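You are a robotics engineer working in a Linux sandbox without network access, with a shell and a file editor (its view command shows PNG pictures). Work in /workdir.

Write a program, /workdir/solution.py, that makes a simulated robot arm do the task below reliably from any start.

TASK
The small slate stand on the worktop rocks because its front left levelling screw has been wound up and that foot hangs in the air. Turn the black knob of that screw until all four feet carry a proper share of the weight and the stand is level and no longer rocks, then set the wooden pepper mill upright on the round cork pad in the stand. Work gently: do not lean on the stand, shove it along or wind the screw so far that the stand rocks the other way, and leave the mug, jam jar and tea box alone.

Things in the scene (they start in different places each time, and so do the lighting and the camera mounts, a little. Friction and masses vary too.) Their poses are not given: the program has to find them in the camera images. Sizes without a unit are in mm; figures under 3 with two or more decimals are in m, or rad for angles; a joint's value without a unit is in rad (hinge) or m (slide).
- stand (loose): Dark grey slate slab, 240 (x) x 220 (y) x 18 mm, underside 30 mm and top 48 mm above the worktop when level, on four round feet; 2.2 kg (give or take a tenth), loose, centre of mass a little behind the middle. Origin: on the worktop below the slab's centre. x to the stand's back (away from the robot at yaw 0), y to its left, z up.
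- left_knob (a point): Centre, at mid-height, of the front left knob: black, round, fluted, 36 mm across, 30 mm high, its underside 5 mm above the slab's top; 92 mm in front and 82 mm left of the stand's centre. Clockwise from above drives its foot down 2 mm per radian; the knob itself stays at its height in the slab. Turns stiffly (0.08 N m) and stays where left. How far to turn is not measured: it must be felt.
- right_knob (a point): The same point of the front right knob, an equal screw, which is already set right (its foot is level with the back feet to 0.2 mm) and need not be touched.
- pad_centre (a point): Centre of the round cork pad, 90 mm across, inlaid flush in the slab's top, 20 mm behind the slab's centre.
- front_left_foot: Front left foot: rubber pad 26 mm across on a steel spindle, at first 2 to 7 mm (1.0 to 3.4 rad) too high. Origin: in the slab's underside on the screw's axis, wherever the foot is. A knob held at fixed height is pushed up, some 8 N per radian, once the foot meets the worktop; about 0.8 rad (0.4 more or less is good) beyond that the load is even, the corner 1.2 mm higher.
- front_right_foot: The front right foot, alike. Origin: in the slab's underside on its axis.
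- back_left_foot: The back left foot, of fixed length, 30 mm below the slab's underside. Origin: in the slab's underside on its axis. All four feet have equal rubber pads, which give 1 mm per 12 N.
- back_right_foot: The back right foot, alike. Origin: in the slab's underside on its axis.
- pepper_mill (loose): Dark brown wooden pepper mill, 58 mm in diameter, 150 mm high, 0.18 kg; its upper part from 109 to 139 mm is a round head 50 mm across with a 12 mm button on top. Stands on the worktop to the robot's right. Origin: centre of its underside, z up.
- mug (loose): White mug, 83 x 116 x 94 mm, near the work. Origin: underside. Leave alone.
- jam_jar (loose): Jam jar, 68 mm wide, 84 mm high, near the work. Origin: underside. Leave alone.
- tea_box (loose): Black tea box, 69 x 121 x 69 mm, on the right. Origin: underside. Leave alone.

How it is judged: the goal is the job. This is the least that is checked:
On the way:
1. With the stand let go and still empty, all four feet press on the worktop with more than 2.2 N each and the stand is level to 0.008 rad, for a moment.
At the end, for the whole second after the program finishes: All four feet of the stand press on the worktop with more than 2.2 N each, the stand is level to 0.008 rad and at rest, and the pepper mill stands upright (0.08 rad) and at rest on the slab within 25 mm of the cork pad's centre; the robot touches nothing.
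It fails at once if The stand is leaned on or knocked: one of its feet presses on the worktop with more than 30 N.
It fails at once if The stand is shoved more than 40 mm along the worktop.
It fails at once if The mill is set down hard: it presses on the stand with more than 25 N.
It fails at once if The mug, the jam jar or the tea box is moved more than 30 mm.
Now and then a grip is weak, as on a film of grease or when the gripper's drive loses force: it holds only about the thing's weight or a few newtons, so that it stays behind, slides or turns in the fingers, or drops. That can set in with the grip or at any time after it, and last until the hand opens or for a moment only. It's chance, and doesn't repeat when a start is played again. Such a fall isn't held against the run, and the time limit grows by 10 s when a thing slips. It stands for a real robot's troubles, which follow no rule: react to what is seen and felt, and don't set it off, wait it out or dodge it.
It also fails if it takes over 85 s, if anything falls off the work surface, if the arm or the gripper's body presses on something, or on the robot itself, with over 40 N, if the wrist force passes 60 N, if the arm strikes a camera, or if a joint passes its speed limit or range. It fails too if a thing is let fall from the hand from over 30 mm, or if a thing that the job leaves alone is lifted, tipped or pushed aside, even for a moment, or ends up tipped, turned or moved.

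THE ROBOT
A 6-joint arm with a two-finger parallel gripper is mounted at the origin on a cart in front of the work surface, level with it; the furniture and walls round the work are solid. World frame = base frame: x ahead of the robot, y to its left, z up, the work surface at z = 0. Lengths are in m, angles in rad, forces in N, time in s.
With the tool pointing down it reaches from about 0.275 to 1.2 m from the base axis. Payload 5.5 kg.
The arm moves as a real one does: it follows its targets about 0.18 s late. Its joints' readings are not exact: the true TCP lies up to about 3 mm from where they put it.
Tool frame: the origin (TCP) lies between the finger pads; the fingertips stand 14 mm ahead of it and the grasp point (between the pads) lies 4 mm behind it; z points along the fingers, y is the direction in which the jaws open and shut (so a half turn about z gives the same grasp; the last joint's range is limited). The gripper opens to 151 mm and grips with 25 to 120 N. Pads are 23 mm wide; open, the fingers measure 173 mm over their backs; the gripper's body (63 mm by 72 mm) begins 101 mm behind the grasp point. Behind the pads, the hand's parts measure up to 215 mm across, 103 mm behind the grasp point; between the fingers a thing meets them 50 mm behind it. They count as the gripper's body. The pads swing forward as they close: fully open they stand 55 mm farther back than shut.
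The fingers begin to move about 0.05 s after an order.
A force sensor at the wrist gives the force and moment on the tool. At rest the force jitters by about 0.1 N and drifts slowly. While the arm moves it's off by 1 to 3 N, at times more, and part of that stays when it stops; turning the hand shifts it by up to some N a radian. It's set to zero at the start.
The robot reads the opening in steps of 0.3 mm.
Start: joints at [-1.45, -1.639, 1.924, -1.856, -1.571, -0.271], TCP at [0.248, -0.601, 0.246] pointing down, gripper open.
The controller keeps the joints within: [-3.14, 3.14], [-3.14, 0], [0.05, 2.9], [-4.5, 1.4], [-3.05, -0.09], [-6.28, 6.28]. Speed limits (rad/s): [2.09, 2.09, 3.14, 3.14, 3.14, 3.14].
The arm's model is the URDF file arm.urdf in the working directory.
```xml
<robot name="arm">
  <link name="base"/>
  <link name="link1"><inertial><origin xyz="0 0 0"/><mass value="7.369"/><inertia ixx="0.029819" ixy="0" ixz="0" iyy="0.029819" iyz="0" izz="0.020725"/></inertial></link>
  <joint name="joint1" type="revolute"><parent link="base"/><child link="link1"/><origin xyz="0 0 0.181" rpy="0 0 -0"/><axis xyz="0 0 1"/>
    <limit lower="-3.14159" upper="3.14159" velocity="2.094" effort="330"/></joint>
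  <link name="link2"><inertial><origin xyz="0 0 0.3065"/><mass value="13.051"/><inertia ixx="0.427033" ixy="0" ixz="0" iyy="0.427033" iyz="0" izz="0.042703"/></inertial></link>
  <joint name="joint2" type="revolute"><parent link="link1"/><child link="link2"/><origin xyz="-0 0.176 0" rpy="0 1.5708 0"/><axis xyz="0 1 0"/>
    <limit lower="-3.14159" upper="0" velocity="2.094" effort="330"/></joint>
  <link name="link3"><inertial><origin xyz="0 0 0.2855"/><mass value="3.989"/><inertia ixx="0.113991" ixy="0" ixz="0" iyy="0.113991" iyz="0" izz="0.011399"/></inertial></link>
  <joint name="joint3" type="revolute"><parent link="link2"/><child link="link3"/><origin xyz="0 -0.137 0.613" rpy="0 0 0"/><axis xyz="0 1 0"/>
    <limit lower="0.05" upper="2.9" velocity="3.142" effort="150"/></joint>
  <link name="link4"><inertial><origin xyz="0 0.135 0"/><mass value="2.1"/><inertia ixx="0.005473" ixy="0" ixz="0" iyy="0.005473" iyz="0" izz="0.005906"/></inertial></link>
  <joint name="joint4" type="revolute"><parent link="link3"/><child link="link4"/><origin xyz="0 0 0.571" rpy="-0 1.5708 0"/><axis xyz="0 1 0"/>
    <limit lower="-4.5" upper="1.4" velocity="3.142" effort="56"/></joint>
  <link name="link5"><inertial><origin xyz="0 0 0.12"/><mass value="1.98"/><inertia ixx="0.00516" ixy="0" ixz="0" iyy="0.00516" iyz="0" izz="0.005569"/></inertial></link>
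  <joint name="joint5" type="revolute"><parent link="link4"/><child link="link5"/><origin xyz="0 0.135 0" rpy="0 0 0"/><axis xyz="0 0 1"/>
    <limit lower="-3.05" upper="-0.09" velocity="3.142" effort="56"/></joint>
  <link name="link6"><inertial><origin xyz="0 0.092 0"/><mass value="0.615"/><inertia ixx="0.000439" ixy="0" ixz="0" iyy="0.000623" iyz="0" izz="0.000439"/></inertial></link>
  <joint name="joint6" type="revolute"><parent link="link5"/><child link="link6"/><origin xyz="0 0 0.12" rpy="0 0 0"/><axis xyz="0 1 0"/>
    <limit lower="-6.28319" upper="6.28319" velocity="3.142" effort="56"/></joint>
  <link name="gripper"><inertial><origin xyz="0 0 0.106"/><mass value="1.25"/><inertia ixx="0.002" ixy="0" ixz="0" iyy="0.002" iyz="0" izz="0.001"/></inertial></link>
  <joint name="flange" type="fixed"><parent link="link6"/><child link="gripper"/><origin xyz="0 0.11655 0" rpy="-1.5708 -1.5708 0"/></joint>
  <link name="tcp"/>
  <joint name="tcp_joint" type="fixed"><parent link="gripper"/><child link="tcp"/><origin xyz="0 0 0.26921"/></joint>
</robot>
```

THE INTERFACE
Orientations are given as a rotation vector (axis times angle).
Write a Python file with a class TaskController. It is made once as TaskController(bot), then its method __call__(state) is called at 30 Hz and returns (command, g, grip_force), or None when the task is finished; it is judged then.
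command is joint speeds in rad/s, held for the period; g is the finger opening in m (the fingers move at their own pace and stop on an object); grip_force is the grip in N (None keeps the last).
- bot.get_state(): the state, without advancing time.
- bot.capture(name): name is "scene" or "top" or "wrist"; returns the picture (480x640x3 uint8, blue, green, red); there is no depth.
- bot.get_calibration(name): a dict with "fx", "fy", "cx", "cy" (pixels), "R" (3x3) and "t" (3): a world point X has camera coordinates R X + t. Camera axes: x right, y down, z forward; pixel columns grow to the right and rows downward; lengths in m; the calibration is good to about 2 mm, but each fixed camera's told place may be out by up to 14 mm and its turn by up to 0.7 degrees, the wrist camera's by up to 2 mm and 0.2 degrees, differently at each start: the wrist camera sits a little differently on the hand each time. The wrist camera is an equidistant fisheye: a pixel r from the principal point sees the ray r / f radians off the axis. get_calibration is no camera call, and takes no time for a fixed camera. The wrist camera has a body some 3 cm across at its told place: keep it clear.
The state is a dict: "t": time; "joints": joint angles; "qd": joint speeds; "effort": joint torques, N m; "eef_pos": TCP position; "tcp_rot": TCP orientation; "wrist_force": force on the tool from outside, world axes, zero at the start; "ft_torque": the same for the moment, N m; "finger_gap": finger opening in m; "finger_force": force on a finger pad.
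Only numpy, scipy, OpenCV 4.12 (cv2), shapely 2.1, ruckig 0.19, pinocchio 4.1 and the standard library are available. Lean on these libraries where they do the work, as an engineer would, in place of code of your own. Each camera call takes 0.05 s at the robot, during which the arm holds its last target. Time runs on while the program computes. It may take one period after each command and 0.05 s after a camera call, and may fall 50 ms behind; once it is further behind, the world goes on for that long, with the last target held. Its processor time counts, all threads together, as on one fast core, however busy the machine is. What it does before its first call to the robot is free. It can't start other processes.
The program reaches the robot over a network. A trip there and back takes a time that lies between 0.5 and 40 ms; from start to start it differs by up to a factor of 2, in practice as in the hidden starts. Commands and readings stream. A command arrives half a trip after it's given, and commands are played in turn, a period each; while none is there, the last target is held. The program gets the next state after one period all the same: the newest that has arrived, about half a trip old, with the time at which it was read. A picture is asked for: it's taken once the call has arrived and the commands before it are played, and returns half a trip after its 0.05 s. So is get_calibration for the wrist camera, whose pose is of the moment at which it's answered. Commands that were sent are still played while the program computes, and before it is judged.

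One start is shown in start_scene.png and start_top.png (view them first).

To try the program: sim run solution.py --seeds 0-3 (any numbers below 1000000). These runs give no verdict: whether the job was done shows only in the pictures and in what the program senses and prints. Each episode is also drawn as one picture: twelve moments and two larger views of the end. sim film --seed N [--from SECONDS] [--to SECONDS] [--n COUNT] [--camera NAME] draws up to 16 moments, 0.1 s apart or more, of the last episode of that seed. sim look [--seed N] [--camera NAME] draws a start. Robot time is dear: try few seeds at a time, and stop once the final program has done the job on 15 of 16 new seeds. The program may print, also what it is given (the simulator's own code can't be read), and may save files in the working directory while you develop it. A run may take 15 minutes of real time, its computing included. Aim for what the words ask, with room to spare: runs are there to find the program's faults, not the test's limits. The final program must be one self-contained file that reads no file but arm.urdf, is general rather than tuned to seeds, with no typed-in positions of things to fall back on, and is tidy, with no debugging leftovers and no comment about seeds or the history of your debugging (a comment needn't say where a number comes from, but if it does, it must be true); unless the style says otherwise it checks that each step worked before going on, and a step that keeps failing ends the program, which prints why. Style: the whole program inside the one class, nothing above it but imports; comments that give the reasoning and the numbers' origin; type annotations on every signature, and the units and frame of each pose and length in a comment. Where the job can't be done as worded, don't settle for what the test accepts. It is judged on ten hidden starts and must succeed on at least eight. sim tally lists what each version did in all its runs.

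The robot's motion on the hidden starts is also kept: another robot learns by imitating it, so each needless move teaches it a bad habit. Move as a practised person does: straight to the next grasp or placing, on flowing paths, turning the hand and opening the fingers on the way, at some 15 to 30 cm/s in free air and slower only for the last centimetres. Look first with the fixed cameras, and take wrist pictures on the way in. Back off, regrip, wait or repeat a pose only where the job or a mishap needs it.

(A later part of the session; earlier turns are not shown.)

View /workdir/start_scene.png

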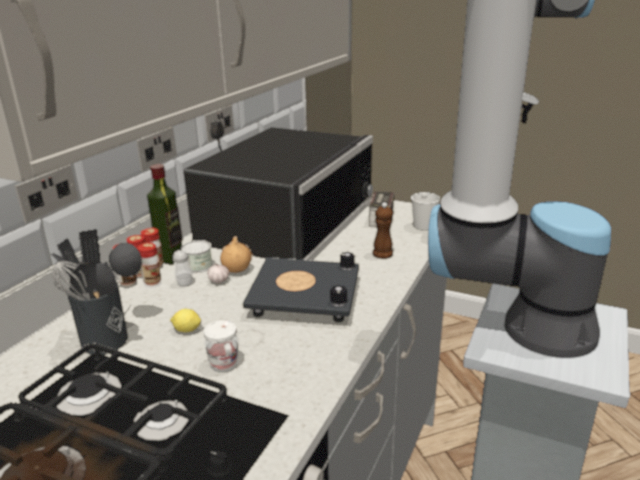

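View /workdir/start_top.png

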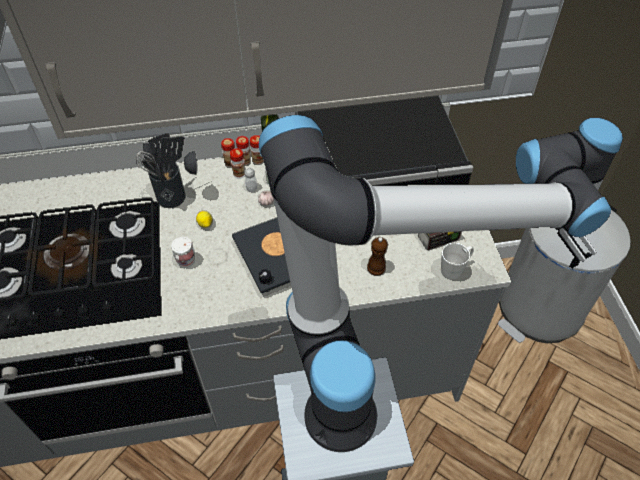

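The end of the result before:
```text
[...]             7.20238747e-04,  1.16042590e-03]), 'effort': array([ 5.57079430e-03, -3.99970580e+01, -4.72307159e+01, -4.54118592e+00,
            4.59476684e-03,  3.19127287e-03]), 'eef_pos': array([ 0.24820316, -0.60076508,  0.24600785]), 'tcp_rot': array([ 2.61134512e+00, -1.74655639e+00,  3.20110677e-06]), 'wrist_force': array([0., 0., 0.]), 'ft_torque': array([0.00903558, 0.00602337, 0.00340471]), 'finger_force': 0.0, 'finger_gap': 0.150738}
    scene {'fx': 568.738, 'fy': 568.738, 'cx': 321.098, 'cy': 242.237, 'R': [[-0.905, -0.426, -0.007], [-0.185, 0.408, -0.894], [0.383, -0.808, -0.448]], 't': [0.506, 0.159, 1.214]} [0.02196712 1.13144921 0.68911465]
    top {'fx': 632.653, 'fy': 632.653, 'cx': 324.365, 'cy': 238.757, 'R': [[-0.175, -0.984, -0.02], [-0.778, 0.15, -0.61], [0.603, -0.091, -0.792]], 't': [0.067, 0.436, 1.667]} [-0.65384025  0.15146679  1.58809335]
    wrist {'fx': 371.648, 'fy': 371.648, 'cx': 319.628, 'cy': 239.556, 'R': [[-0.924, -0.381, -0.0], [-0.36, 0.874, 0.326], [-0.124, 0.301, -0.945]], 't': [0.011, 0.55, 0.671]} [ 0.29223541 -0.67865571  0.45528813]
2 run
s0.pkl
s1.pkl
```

```bash
cd /workdir; cat > geo.py <<'E'
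import numpy as np, cv2, pickle
from scipy.spatial.transform import Rotation as Rot
def ray(c,u,v,fish=False):
    x=(u-c['cx'])/c['fx']; y=(v-c['cy'])/c['fy']
    if fish:
        r=np.hypot(x,y); d=np.array([np.sin(r)*x/r,np.sin(r)*y/r,np.cos(r)])
    else: d=np.array([x,y,1.])
    R=np.array(c['R']); return -R.T@c['t'], R.T@d
def back(c,u,v,z,fish=False):
    o,d=ray(c,u,v,fish); return o+d*(z-o[2])/d[2]
def tri(rays):
    A=0;b=0
    for o,d in rays:
        d=d/np.linalg.norm(d);P=np.eye(3)-np.outer(d,d);A=A+P;b=b+P@o
    return np.linalg.solve(A,b)
E
python -c "
from geo import *
d=pickle.load(open('data/s1.pkl','rb'))
cv2.imwrite('pics/w.png',d['wrist'][0])
cv2.imwrite('pics/a.png',np.hstack([cv2.resize(d['scene'][0][120:400,160:460],None,fx=3,fy=3,interpolation=cv2.INTER_CUBIC),cv2.resize(d['top'][0][70:350,170:510],None,fx=3,fy=3,interpolation=cv2.INTER_CUBIC)]))
st=d['state'];R=Rot.from_rotvec(st['tcp_rot']).as_matrix();c=d['wrist'][1]
print(R, R.T@(-c['R'].T@c['t']-st['eef_pos']), c['R']@R, c.keys())
s=d['scene'][1];t=d['top'][1]
print('pad',back(s,296,281,.048),'lk',back(s,338,293,.07),back(s,347,259,.07),'mill',back(s,383,254,0),back(t,376,270,0),'mug',back(t,455,270,0),'tea',back(t,440,238,0.03), 'jar',back(t,183,258,0))
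print('mw',tri([ray(s,372,137),ray(t,470,172)]), tri([ray(s,281,128),ray(t,440,97)]), back(s,297,184,.27),back(s,188,166,.27))
print('cab',tri([ray(s,350,58),ray(t,498,88)]),tri([ray(s,28,172),ray(t,60,135)]))
print('edge',back(t,507,283,0),back(t,160,338,0))
"

```

View /workdir/pics/w.png

View /workdir/pics/a.png

```text
[[ 3.81860058e-01 -9.24220155e-01 -4.36580215e-06]
 [-9.24220155e-01 -3.81860059e-01  8.85479226e-06]
 [-9.85090294e-06  6.53670848e-07 -1.00000000e+00]] [ 0.08881089 -0.01095619 -0.20928508] [[-7.19032313e-04  9.99999740e-01  5.13315783e-05]
 [-9.45438228e-01 -6.63076943e-04 -3.25800731e-01]
 [-3.25800613e-01 -2.82792090e-04  9.45438460e-01]] dict_keys(['fx', 'fy', 'cx', 'cy', 'R', 't'])
pad [0.49634561 0.12265693 0.048     ] lk [0.37657501 0.16970559 0.07      ] [0.41168599 0.02307702 0.07      ] mill [ 0.37943021 -0.15789915  0.        ] [ 0.46064039 -0.17719498  0.        ] mug [ 4.24289063e-01 -4.19865409e-01  2.22044605e-16] tea [ 0.53195773 -0.39649781  0.03      ] jar [0.59601061 0.41388696 0.        ]
mw [ 0.54696183 -0.46446215  0.24344532] [ 0.85508913 -0.46035722  0.25643246] [0.49638004 0.09633291 0.27      ] [0.78531746 0.07523102 0.27      ]
cab [ 0.64457338 -0.53588697  0.459316  ] [0.63574528 0.63043106 0.47764431]
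edge [ 0.35339883 -0.56373446  0.        ] [ 3.17800922e-01  4.82880983e-01 -2.22044605e-16]
```

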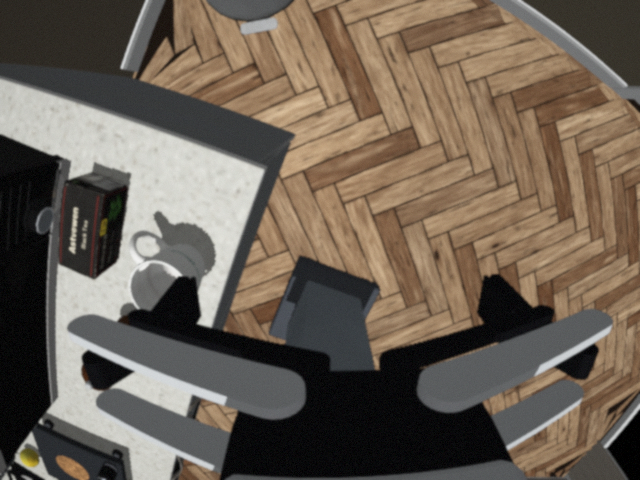

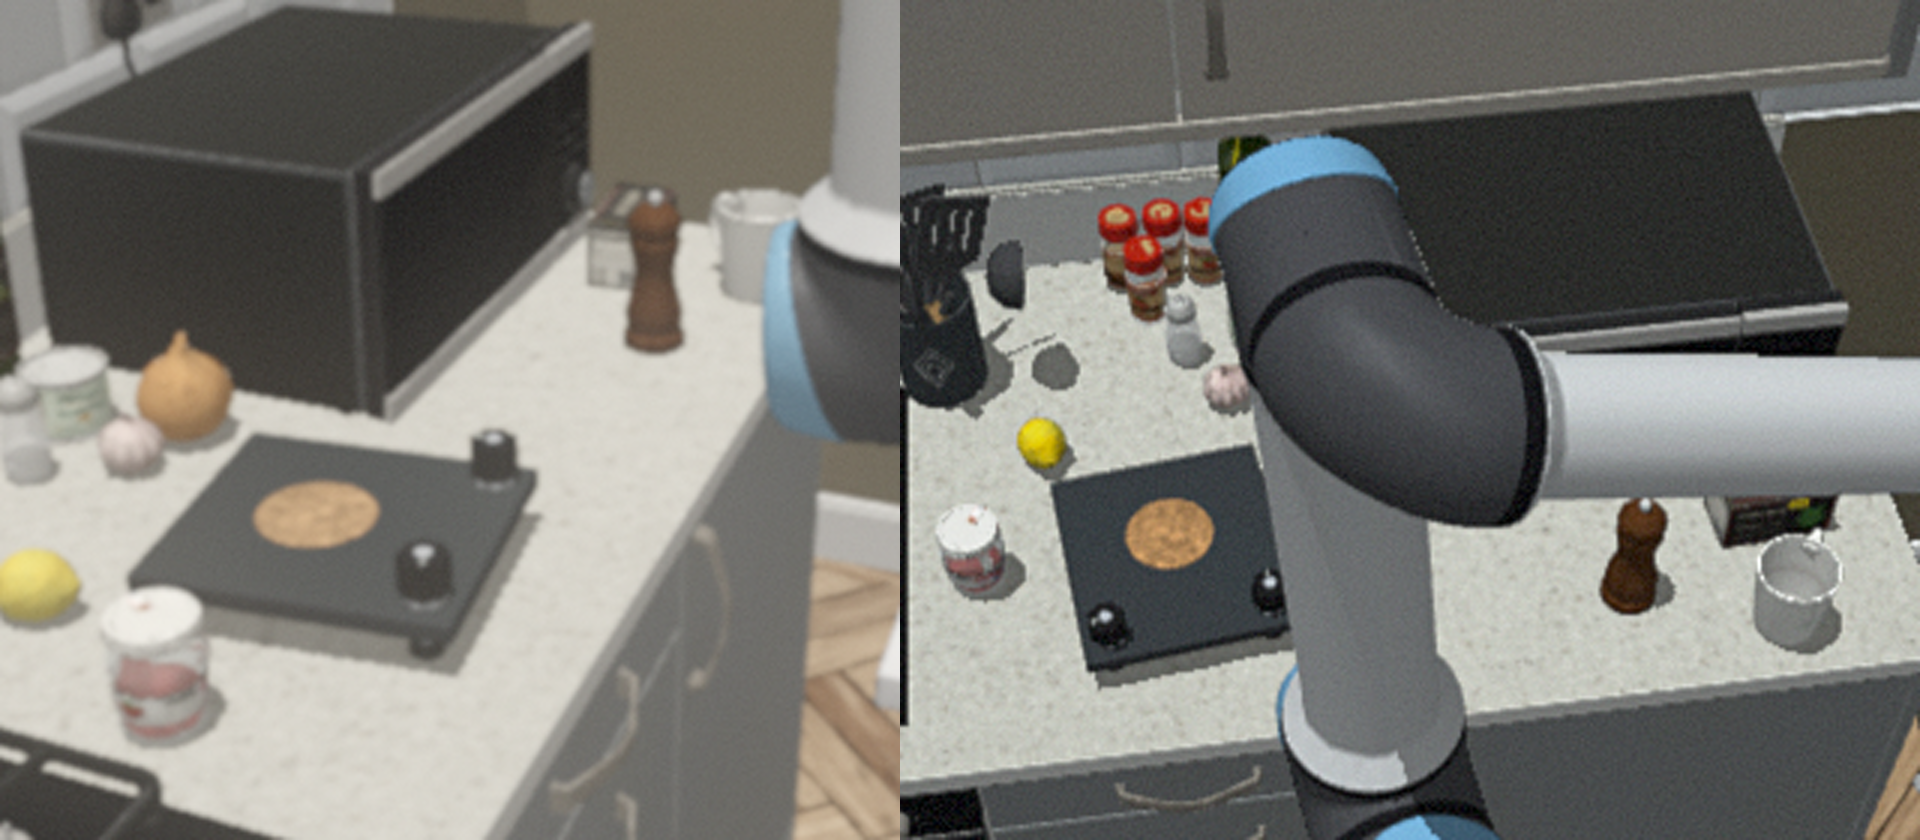

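```bash
cd /workdir; cat > probe0.py <<'E'
import numpy as np, cv2, pickle, time, os
class TaskController:
    def __init__(s, bot):
        s.bot=bot
    def __call__(s, st):
        d={'state':st}
        for n in ('scene','top','wrist'):
            d[n]=(s.bot.capture(n), s.bot.get_calibration(n))
            print(n, s.bot.get_state()['t'])
        k=int(abs(d['scene'][1]['t'][0])*1e6)
        pickle.dump(d,open(f'/workdir/data/s{k}.pkl','wb'))
        print(k)
        return None
E
sim run probe0.py --seeds 2-9 | grep -v peaks | tr '\n' ' '; python -c "
from geo import *
import glob
D=[pickle.load(open(f,'rb')) for f in sorted(glob.glob('data/s*.pkl'))]
a=[np.hstack([d['scene'][0][140:380,170:470],d['top'][0][120:360,170:510]]) for d in D]
cv2.imwrite('pics/a.png',np.vstack([np.hstack(a[i:i+2]) for i in range(0,10,2)]))
d=pickle.load(open('data/s1.pkl','rb'))
cv2.imwrite('pics/b.png',cv2.resize(np.hstack([d['scene'][0],d['top'][0]]),None,fx=1.5,fy=1.5,interpolation=cv2.INTER_CUBIC))
"
```

View /workdir/pics/a.png

View /workdir/pics/b.png

```text
seed 2: ran (1.47 s)   printed:     scene 0.05     top 0.1083     wrist 0.1667     462669 seed 3: ran (1.46 s)   printed:     scene 0.05     top 0.1083     wrist 0.1583     477513 seed 4: ran (1.46 s)   printed:     scene 0.05     top 0.1083     wrist 0.1583     482780 seed 5: ran (1.46 s)   printed:     scene 0.05     top 0.1083     wrist 0.1583     507413 seed 6: ran (1.46 s)   printed:     scene 0.05     top 0.1083     wrist 0.1583     506715 seed 7: ran (1.46 s)   printed:     scene 0.05     top 0.1083     wrist 0.1583     466875 seed 8: ran (1.46 s)   printed:     scene 0.05     top 0.1083     wrist 0.1583     487914 seed 9: ran (1.47 s)   printed:     scene 0.05     top 0.1083     wrist 0.1667     455553 8 run
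```

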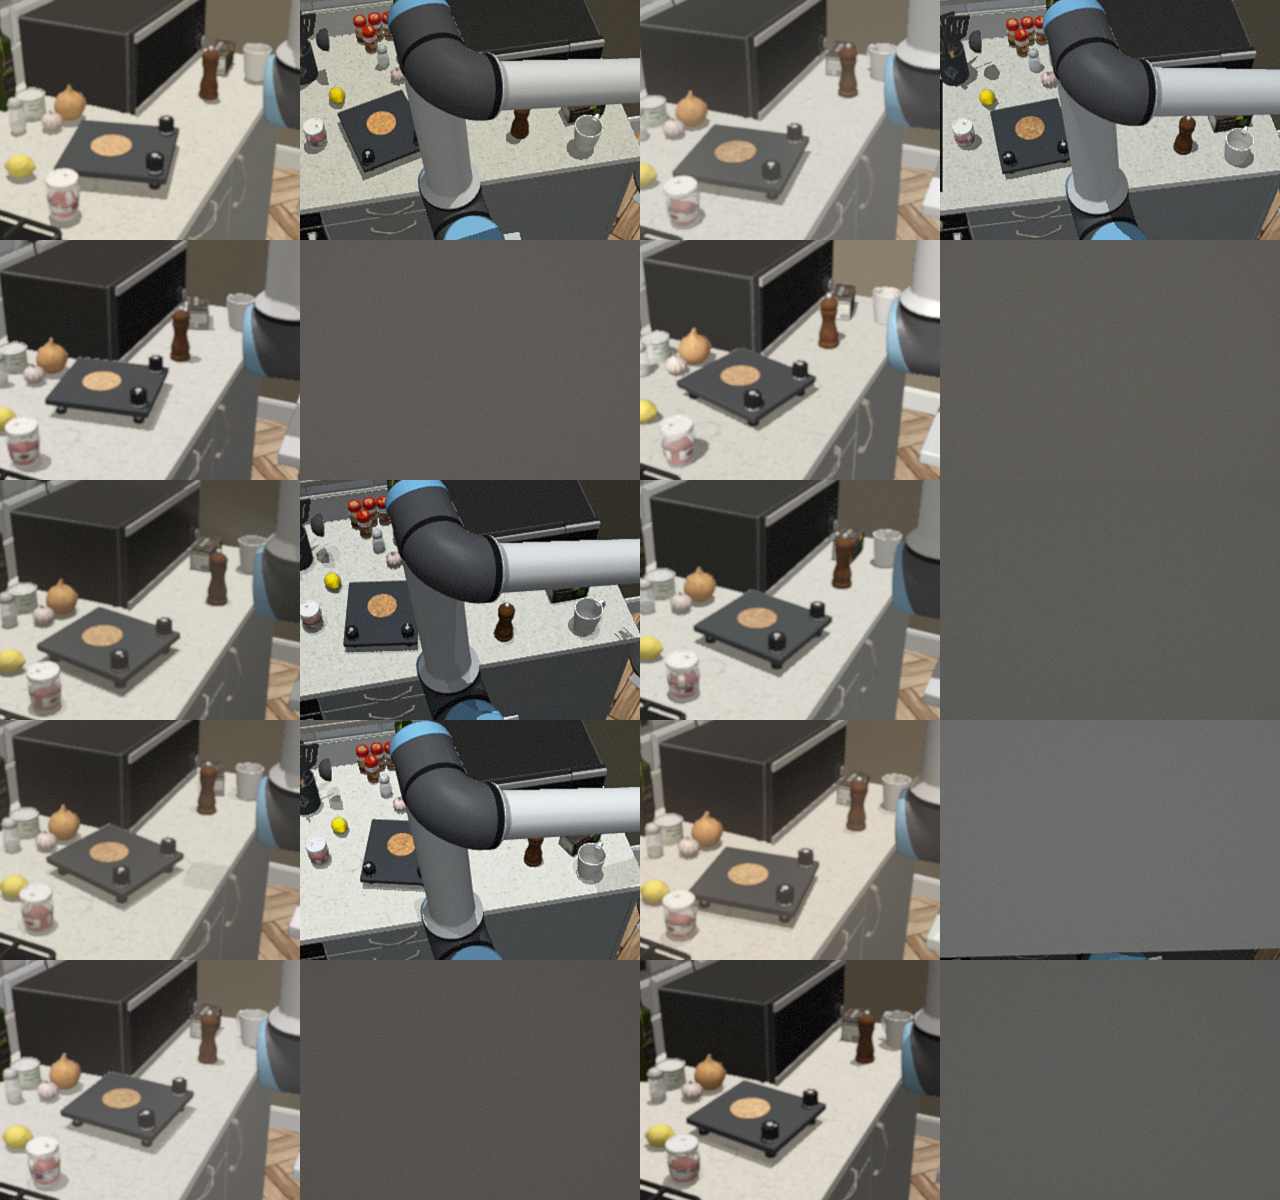

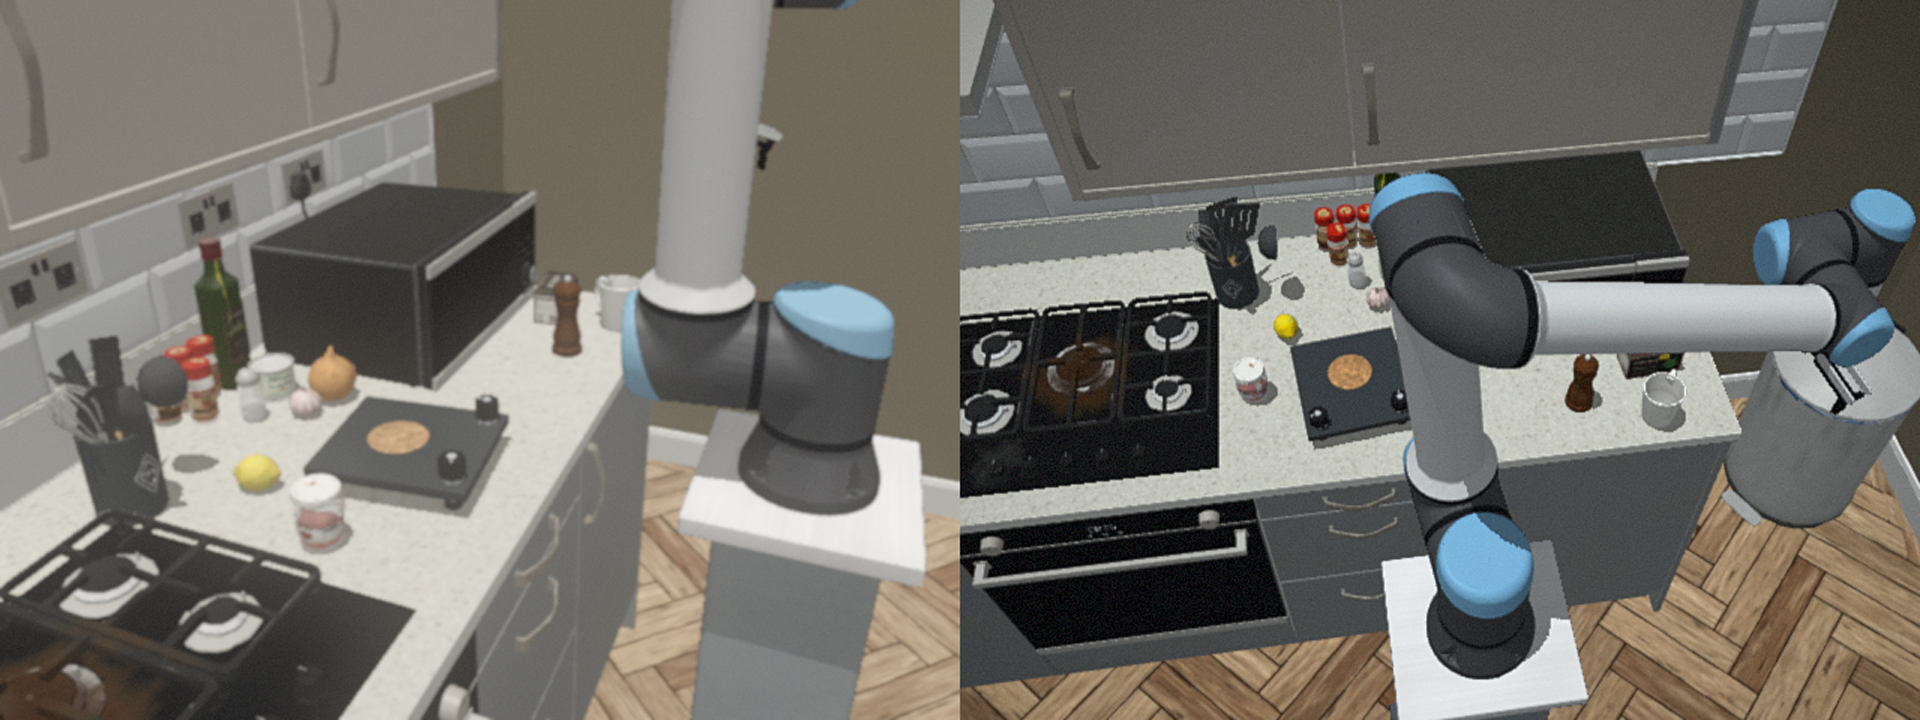

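```bash
cd /workdir; python -c "
from geo import *
np.set_printoptions(precision=3,suppress=True)
d=pickle.load(open('data/s1.pkl','rb'))
s=d['scene'][1];t=d['top'][1]
def T(a,b): return tri([ray(s,a[0]/1.5,a[1]/1.5),ray(t,(b[0]-960)/1.5,b[1]/1.5)])
print('pad',T((398,437),(1350,371)),'knob',T((452,456),(1318,414)),'mill',T((567,277),(1588,357)))
print('mw',T((535,194),(1687,259)),T((385,184),(1642,152)), back(s,432/1.5,390/1.5,0))
print('cab',T((497,72),(1710,137)),T((10,228),(1085,192)),T((312,125),(1355,163)),'handles',T((42,155),(1092,165)),T((333,80),(1375,140)))
import glob
for f in sorted(glob.glob('data/s*.pkl')):
  d=pickle.load(open(f,'rb'))
  print(f,[-d[n][1]['R'].T@d[n][1]['t'] for n in ('scene','top','wrist')], d['top'][0].std())
"
```

```text
pad [0.557 0.17  0.042] knob [0.434 0.241 0.079] mill [ 0.447 -0.293  0.142]
mw [ 0.595 -0.524  0.225] [ 0.95  -0.535  0.212] [ 0.598 -0.04   0.   ]
cab [ 0.684 -0.549  0.459] [0.697 0.591 0.469] [0.686 0.115 0.477] handles [0.68  0.556 0.533] [0.672 0.076 0.533]
data/s0.pkl [array([0.022, 1.131, 0.689]), array([-0.654,  0.151,  1.588]), array([ 0.292, -0.679,  0.455])] 51.24598962044666
data/s1.pkl [array([0.002, 1.111, 0.694]), array([-0.644,  0.159,  1.599]), array([ 0.292, -0.679,  0.455])] 53.709829758541076
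data/s455553.pkl [array([-0.006,  1.147,  0.691]), array([-0.67 ,  0.147,  1.616]), array([ 0.292, -0.679,  0.455])] 5.136127358055975
data/s462669.pkl [array([-0.005,  1.117,  0.695]), array([-0.661,  0.14 ,  1.626]), array([ 0.292, -0.679,  0.455])] 5.20937021120935
data/s466875.pkl [array([-0.014,  1.124,  0.686]), array([-0.655,  0.156,  1.587]), array([ 0.292, -0.679,  0.455])] 58.901612874436786
data/s477513.pkl [array([0.007, 1.13 , 0.7  ]), array([-0.646,  0.14 ,  1.619]), array([ 0.292, -0.679,  0.455])] 4.558995344941756
data/s482780.pkl [array([0.013, 1.139, 0.718]), array([-0.65 ,  0.149,  1.581]), array([ 0.292, -0.679,  0.455])] 61.00948321134553
data/s487914.pkl [array([-0.008,  1.135,  0.709]), array([-0.674,  0.15 ,  1.613]), array([ 0.292, -0.679,  0.455])] 30.19515963384428
data/s506715.pkl [array([0.022, 1.145, 0.718]), array([-0.669,  0.131,  1.62 ]), array([ 0.292, -0.679,  0.455])] 4.813930936496178
data/s507413.pkl [array([0.013, 1.143, 0.692]), array([-0.673,  0.147,  1.614]), array([ 0.292, -0.679,  0.455])] 4.394436054164258
```

```bash
cd /workdir; cat > v1.py <<'E'
from geo import *
import glob
D=[pickle.load(open(f,'rb')) for f in sorted(glob.glob('data/s*.pkl'))]
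out=[]
for d in D:
    im=d['scene'][0]; f=cv2.GaussianBlur(im,(0,0),1).astype(np.float32)+4
    b,g,r=cv2.split(f)
    red=(r-g)/(r+g); org=(r-b)/(r+b)
    out.append(np.hstack([np.clip(x,0,255).astype(np.uint8)[140:400,150:470] for x in (red*800,org*500,g)]))
cv2.imwrite('pics/a.png',np.vstack([np.hstack(out[i:i+2]) for i in range(0,10,2)]))
E
python v1.py
```

View /workdir/pics/a.png

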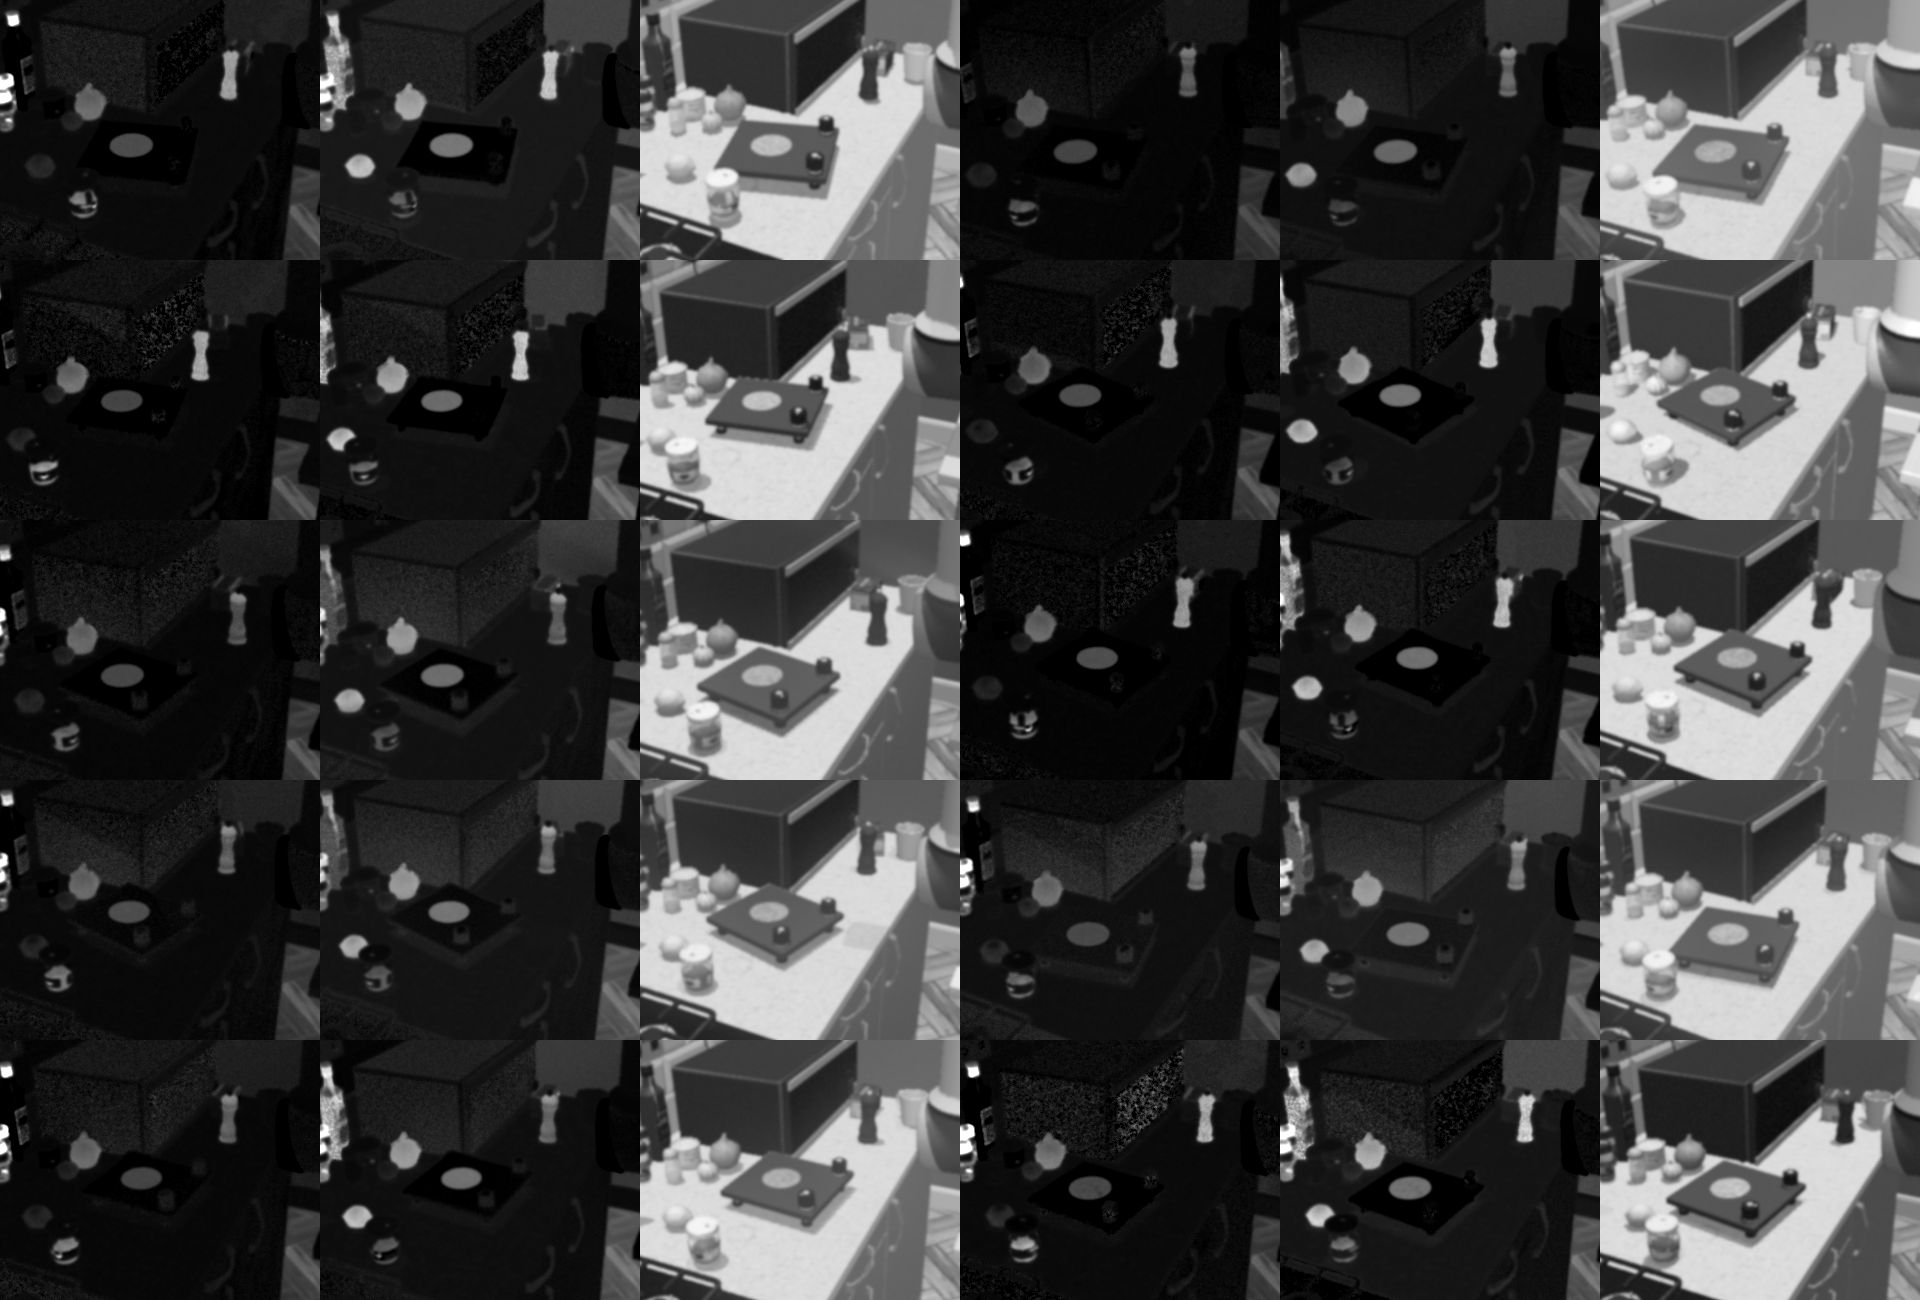

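```bash
cd /workdir; cat > core.py <<'E'
import cv2, pickle, time
import numpy as np
import pinocchio as pin
import ruckig
class Core:
    DT=1/30
    def __init__(s,bot):
        s.bot=bot
        s.model=pin.buildModelFromUrdf('arm.urdf'); s.data=s.model.createData(); s.fid=s.model.getFrameId('tcp')
        s.strokes=[]; s.clock=0.; s.gap=.151; s.force=40.; s.job=None; s.log=[]; s.shots=[]; s.tag=''
    def fk(s,q):
        pin.framesForwardKinematics(s.model,s.data,q); return s.data.oMf[s.fid].copy()
    def ik(s,p,q):
        c,n=np.cos(p[3]),np.sin(p[3]); R=np.array([[c,n,0],[n,-c,0],[0,0,-1.]])
        for _ in range(3):
            M=s.fk(q); e=np.r_[p[:3]-M.translation,pin.log3(R@M.rotation.T)]
            J=pin.computeFrameJacobian(s.model,s.data,q,s.fid,pin.LOCAL_WORLD_ALIGNED)
            q=q+np.linalg.solve(J,e)
        return q
    def go(s,goal,v=.28,w=1.5,a=.7):
        d=np.array(goal)-s.goal; L=max(np.linalg.norm(d[:3]),1e-6); A=max(abs(d[3]),1e-6)
        i=ruckig.InputParameter(1); i.target_position=[1.]
        i.max_velocity=[min(v/L,w/A)]; i.max_acceleration=[min(a/L,4/A)]; i.max_jerk=[min(4/L,25/A)]
        tr=ruckig.Trajectory(1); ruckig.Ruckig(1).calculate(i,tr)
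        s.strokes.append((s.clock,tr,d)); s.goal=s.goal+d; return s.clock+tr.duration
    def ref(s):
        s.strokes=[k for k in s.strokes if s.clock<k[0]+k[1].duration]
        return s.goal-sum((d*(1-tr.at_time(s.clock-t)[0][0]) for t,tr,d in s.strokes),np.zeros(4))
    def until(s,t):
        while s.clock<t: yield
    def shot(s,name='wrist'):
        t0=s.st['t']; im=s.bot.capture(name); st=s.bot.get_state()
        s.shots.append(dict(name=name,img=im,t0=t0,st=st,tag=s.tag,cal=s.cals.get(name)))
        return im
    def __call__(s,st):
        s.st=st
        if s.job is None:
            s.q=st['joints'].copy(); M=s.fk(s.q)
            s.goal=np.r_[M.translation,s.q[0]-s.q[5]]
            s.cals={n:s.bot.get_calibration(n) for n in('scene','top','wrist')}
            c=s.cals['wrist']; s.eye=M.inverse()*pin.SE3(c['R'],c['t']).inverse()
            s.job=s.run()
        try: next(s.job)
        except StopIteration:
            k=int(abs(s.cals['scene']['t'][0])*1e6); print('saved',k)
            pickle.dump(dict(log=s.log,shots=s.shots,eye=s.eye.homogeneous),open(f'/workdir/data/{s.PREFIX}{k}.pkl','wb')); return None
        s.clock+=s.DT; r=s.ref(); q=s.ik(r,s.q); u=(q-s.q)/s.DT; s.q=q
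        s.log.append(dict(st,ref=r,qc=q,tag=s.tag,g=s.gap))
        return u,s.gap,s.force
    # vision
    def project(s,c,P):
        X=P@c['R'].T+c['t']
        if c.get('fish'):
            r=np.hypot(X[...,0],X[...,1])+1e-9; k=np.arctan2(r,X[...,2])/r
        else: k=1/X[...,2]
        return np.stack([c['cx']+c['fx']*k*X[...,0],c['cy']+c['fy']*k*X[...,1]],-1)
    def sample(s,ch,c,P):
        uv=s.project(c,P).astype(np.float32)
        return cv2.remap(ch,uv.reshape(-1,uv.shape[-2],2),None,cv2.INTER_LINEAR,borderMode=cv2.BORDER_REPLICATE).reshape(uv.shape[:-1])
    def channels(s,im):
        b,g,r=cv2.split(cv2.GaussianBlur(im.astype(np.float32),(0,0),.8))
        return (r-g)/(r+g+30),g
    def ring(s,r,z,n=12):
        a=np.arange(n)*2*np.pi/n; return np.c_[r*np.cos(a),r*np.sin(a),np.full(n,z)]
    def grid(s,x0,x1,y0,y1,st):
        x,y=np.meshgrid(np.arange(x0,x1,st),np.arange(y0,y1,st)); return np.c_[x.ravel(),y.ravel(),np.zeros(x.size)]
    def coarse(s,im,c):
        red,g=s.channels(im)
        G=s.grid(.3,.8,-.2,.5,.008)
        i=G[:,None]+s.ring(.034,.048,8); o=G[:,None]+s.ring(.06,.048,8)
        gi,go=s.sample(g,c,i),s.sample(g,c,o)
        sc=np.minimum((s.sample(red,c,i).min(1)-s.sample(red,c,o).max(1))/.1,(gi.min(1)-go.max(1))/gi.mean(1)/.3)
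        pad=G[sc>.7*sc.max()].mean(0); ps=sc.max()
        Y=np.arange(-.8,.8,.02); u=np.linspace(-.9,.9,10); one=np.ones(10)
        def rect(m,z):
            a,b=.12+m,.11+m
            x=np.r_[a*u,a*u,a*one,-a*one]-.02; y=np.r_[b*one,-b*one,b*u,b*u]
            cs,sn=np.cos(Y)[:,None],np.sin(Y)[:,None]
            return s.sample(g,c,pad+np.stack([cs*x-sn*y,sn*x+cs*y,np.full((len(Y),40),z)],-1))
        sc=(np.maximum(rect(.01,.048),rect(.01,.03))-rect(-.01,.048)).mean(1)
        yaw=Y[sc.argmax()]; ys=sc.max()
        G=s.grid(.28,.65,-.6,.05,.006); eye=-c['R'].T@c['t']
        v=G-eye; side=np.c_[-v[:,1],v[:,0],0*v[:,0]]/np.hypot(v[:,0],v[:,1])[:,None]
        ax=G[:,None]+np.outer(np.linspace(.0,.125,8),[0,0,1])
        sc=np.minimum(s.sample(red,c,ax),.15).mean(1)-np.maximum(s.sample(red,c,ax+.042*side[:,None]).mean(1),s.sample(red,c,ax-.042*side[:,None]).mean(1))-.25*s.sample(red,c,G[:,None]+np.outer([-.04,.165],[0,0,1])).mean(1)
        mill=G[sc>.9*sc.max()].mean(0)
        cs,sn=np.cos(yaw),np.sin(yaw)
        knob=pad[:2]+np.array([[cs,-sn],[sn,cs]])@[-.112,.082]
        return pad[:2],yaw,knob,mill[:2],(ps,ys,sc.max())
E
cat > v2.py <<'E'
from core import *
import glob
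np.set_printoptions(precision=3,suppress=True)
s=Core(None); out=[]
for f in sorted(glob.glob('data/s*.pkl')):
    d=pickle.load(open(f,'rb')); im,c=d['scene']; t=time.time(); pad,yaw,knob,mill,sc=s.coarse(im,c); print(pad,round(yaw,2),knob,mill,np.array(sc),round(time.time()-t,3))
    for p in s.project(c,np.array([[*pad,.048],[*knob,.083],[*mill,0],[*mill,.15]])): cv2.circle(im,tuple(np.int32(p+.5)),2,(0,255,0),-1)
    out.append(im[140:400,150:470])
cv2.imwrite('pics/a.png',np.vstack([np.hstack(out[i:i+5]) for i in (0,5)]))
E
python v2.py
```

View /workdir/pics/a.png

```text
[0.564 0.196] 0.34 [0.431 0.236] [ 0.486 -0.213] [ 0.984 90.374  0.128] 0.025
[0.541 0.185] 0.16 [0.418 0.248] [ 0.434 -0.277] [ 0.771 77.724  0.092] 0.021
[0.568 0.12 ] 0.1 [0.448 0.19 ] [ 0.477 -0.156] [ 0.762 67.513  0.138] 0.021
[0.566 0.155] -0.48 [0.504 0.28 ] [ 0.475 -0.157] [ 0.907 64.722  0.138] 0.02
[0.551 0.181] 0.1 [0.431 0.252] [ 0.402 -0.172] [ 0.841 61.685  0.081] 0.021
[0.561 0.123] 0.08 [0.443 0.195] [ 0.479 -0.232] [ 0.997 60.706  0.14 ] 0.021
[0.588 0.118] -0.54 [0.534 0.246] [ 0.488 -0.295] [ 0.783 50.598  0.092] 0.02
[0.575 0.165] 0.22 [0.447 0.221] [ 0.477 -0.287] [ 0.552 80.694  0.094] 0.02
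[0.584 0.104] -0.12 [0.483 0.199] [ 0.497 -0.265] [ 0.702 65.632  0.096] 0.021
[0.592 0.152] -0.12 [0.491 0.247] [ 0.475 -0.316] [ 0.802 74.396  0.127] 0.019
```

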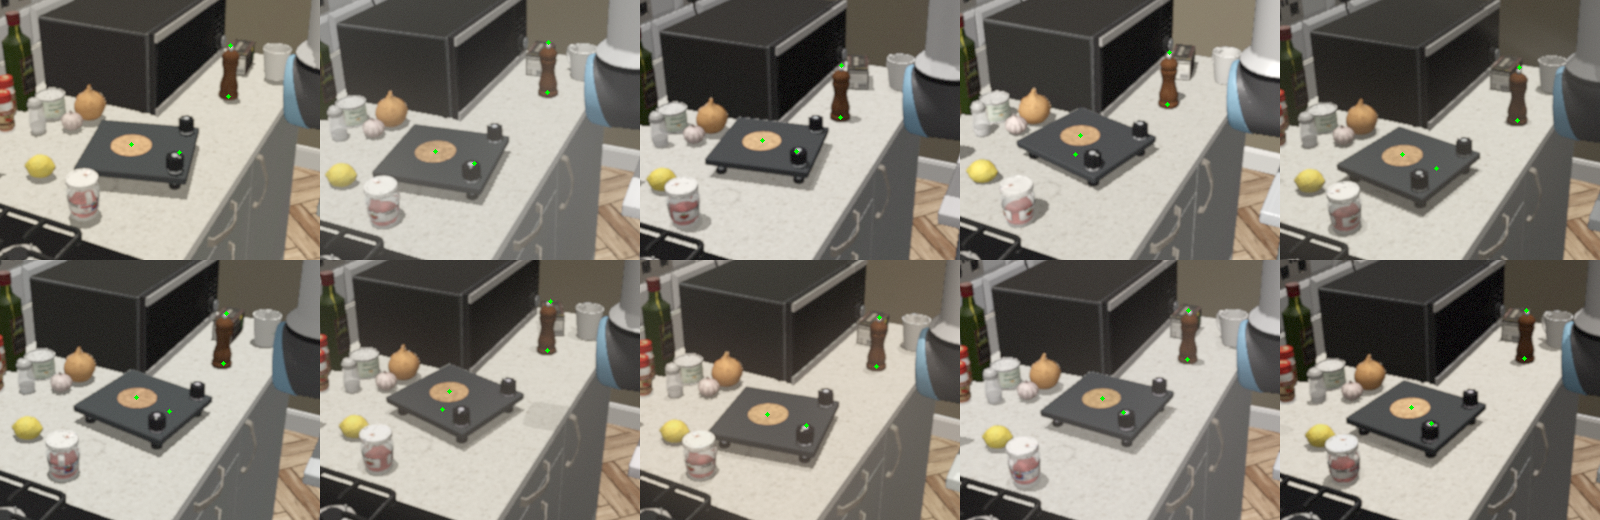

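```bash
cd /workdir; cat > v2.py <<'E'
from core import *
import glob
np.set_printoptions(precision=3,suppress=True)
s=Core(None); out=[]
for f in sorted(glob.glob('data/s*.pkl')):
    d=pickle.load(open(f,'rb')); im,c=d['scene']; t=time.time(); pad,yaw,knob,mill,sc=s.coarse(im,c)
    im=cv2.resize(im,None,fx=3,fy=3,interpolation=cv2.INTER_CUBIC)
    cs,sn=np.cos(yaw),np.sin(yaw)
    P=pad+np.array([[.1,.11],[.1,-.11],[-.14,-.11],[-.14,.11]])@np.array([[cs,-sn],[sn,cs]]).T
    cv2.polylines(im,[np.int32(s.project(c,np.c_[P,[.048]*4])*3+1.5)],True,(0,255,0))
    cv2.polylines(im,[np.int32(s.project(c,s.ring(.045,.048,30)+[*pad,0])*3+1.5)],True,(0,255,0))
    out.append(im[660:1050,600:1140])
cv2.imwrite('pics/a.png',np.vstack([np.hstack(out[i:i+3]) for i in (0,3,6)]))
E
python v2.py
```

View /workdir/pics/a.png

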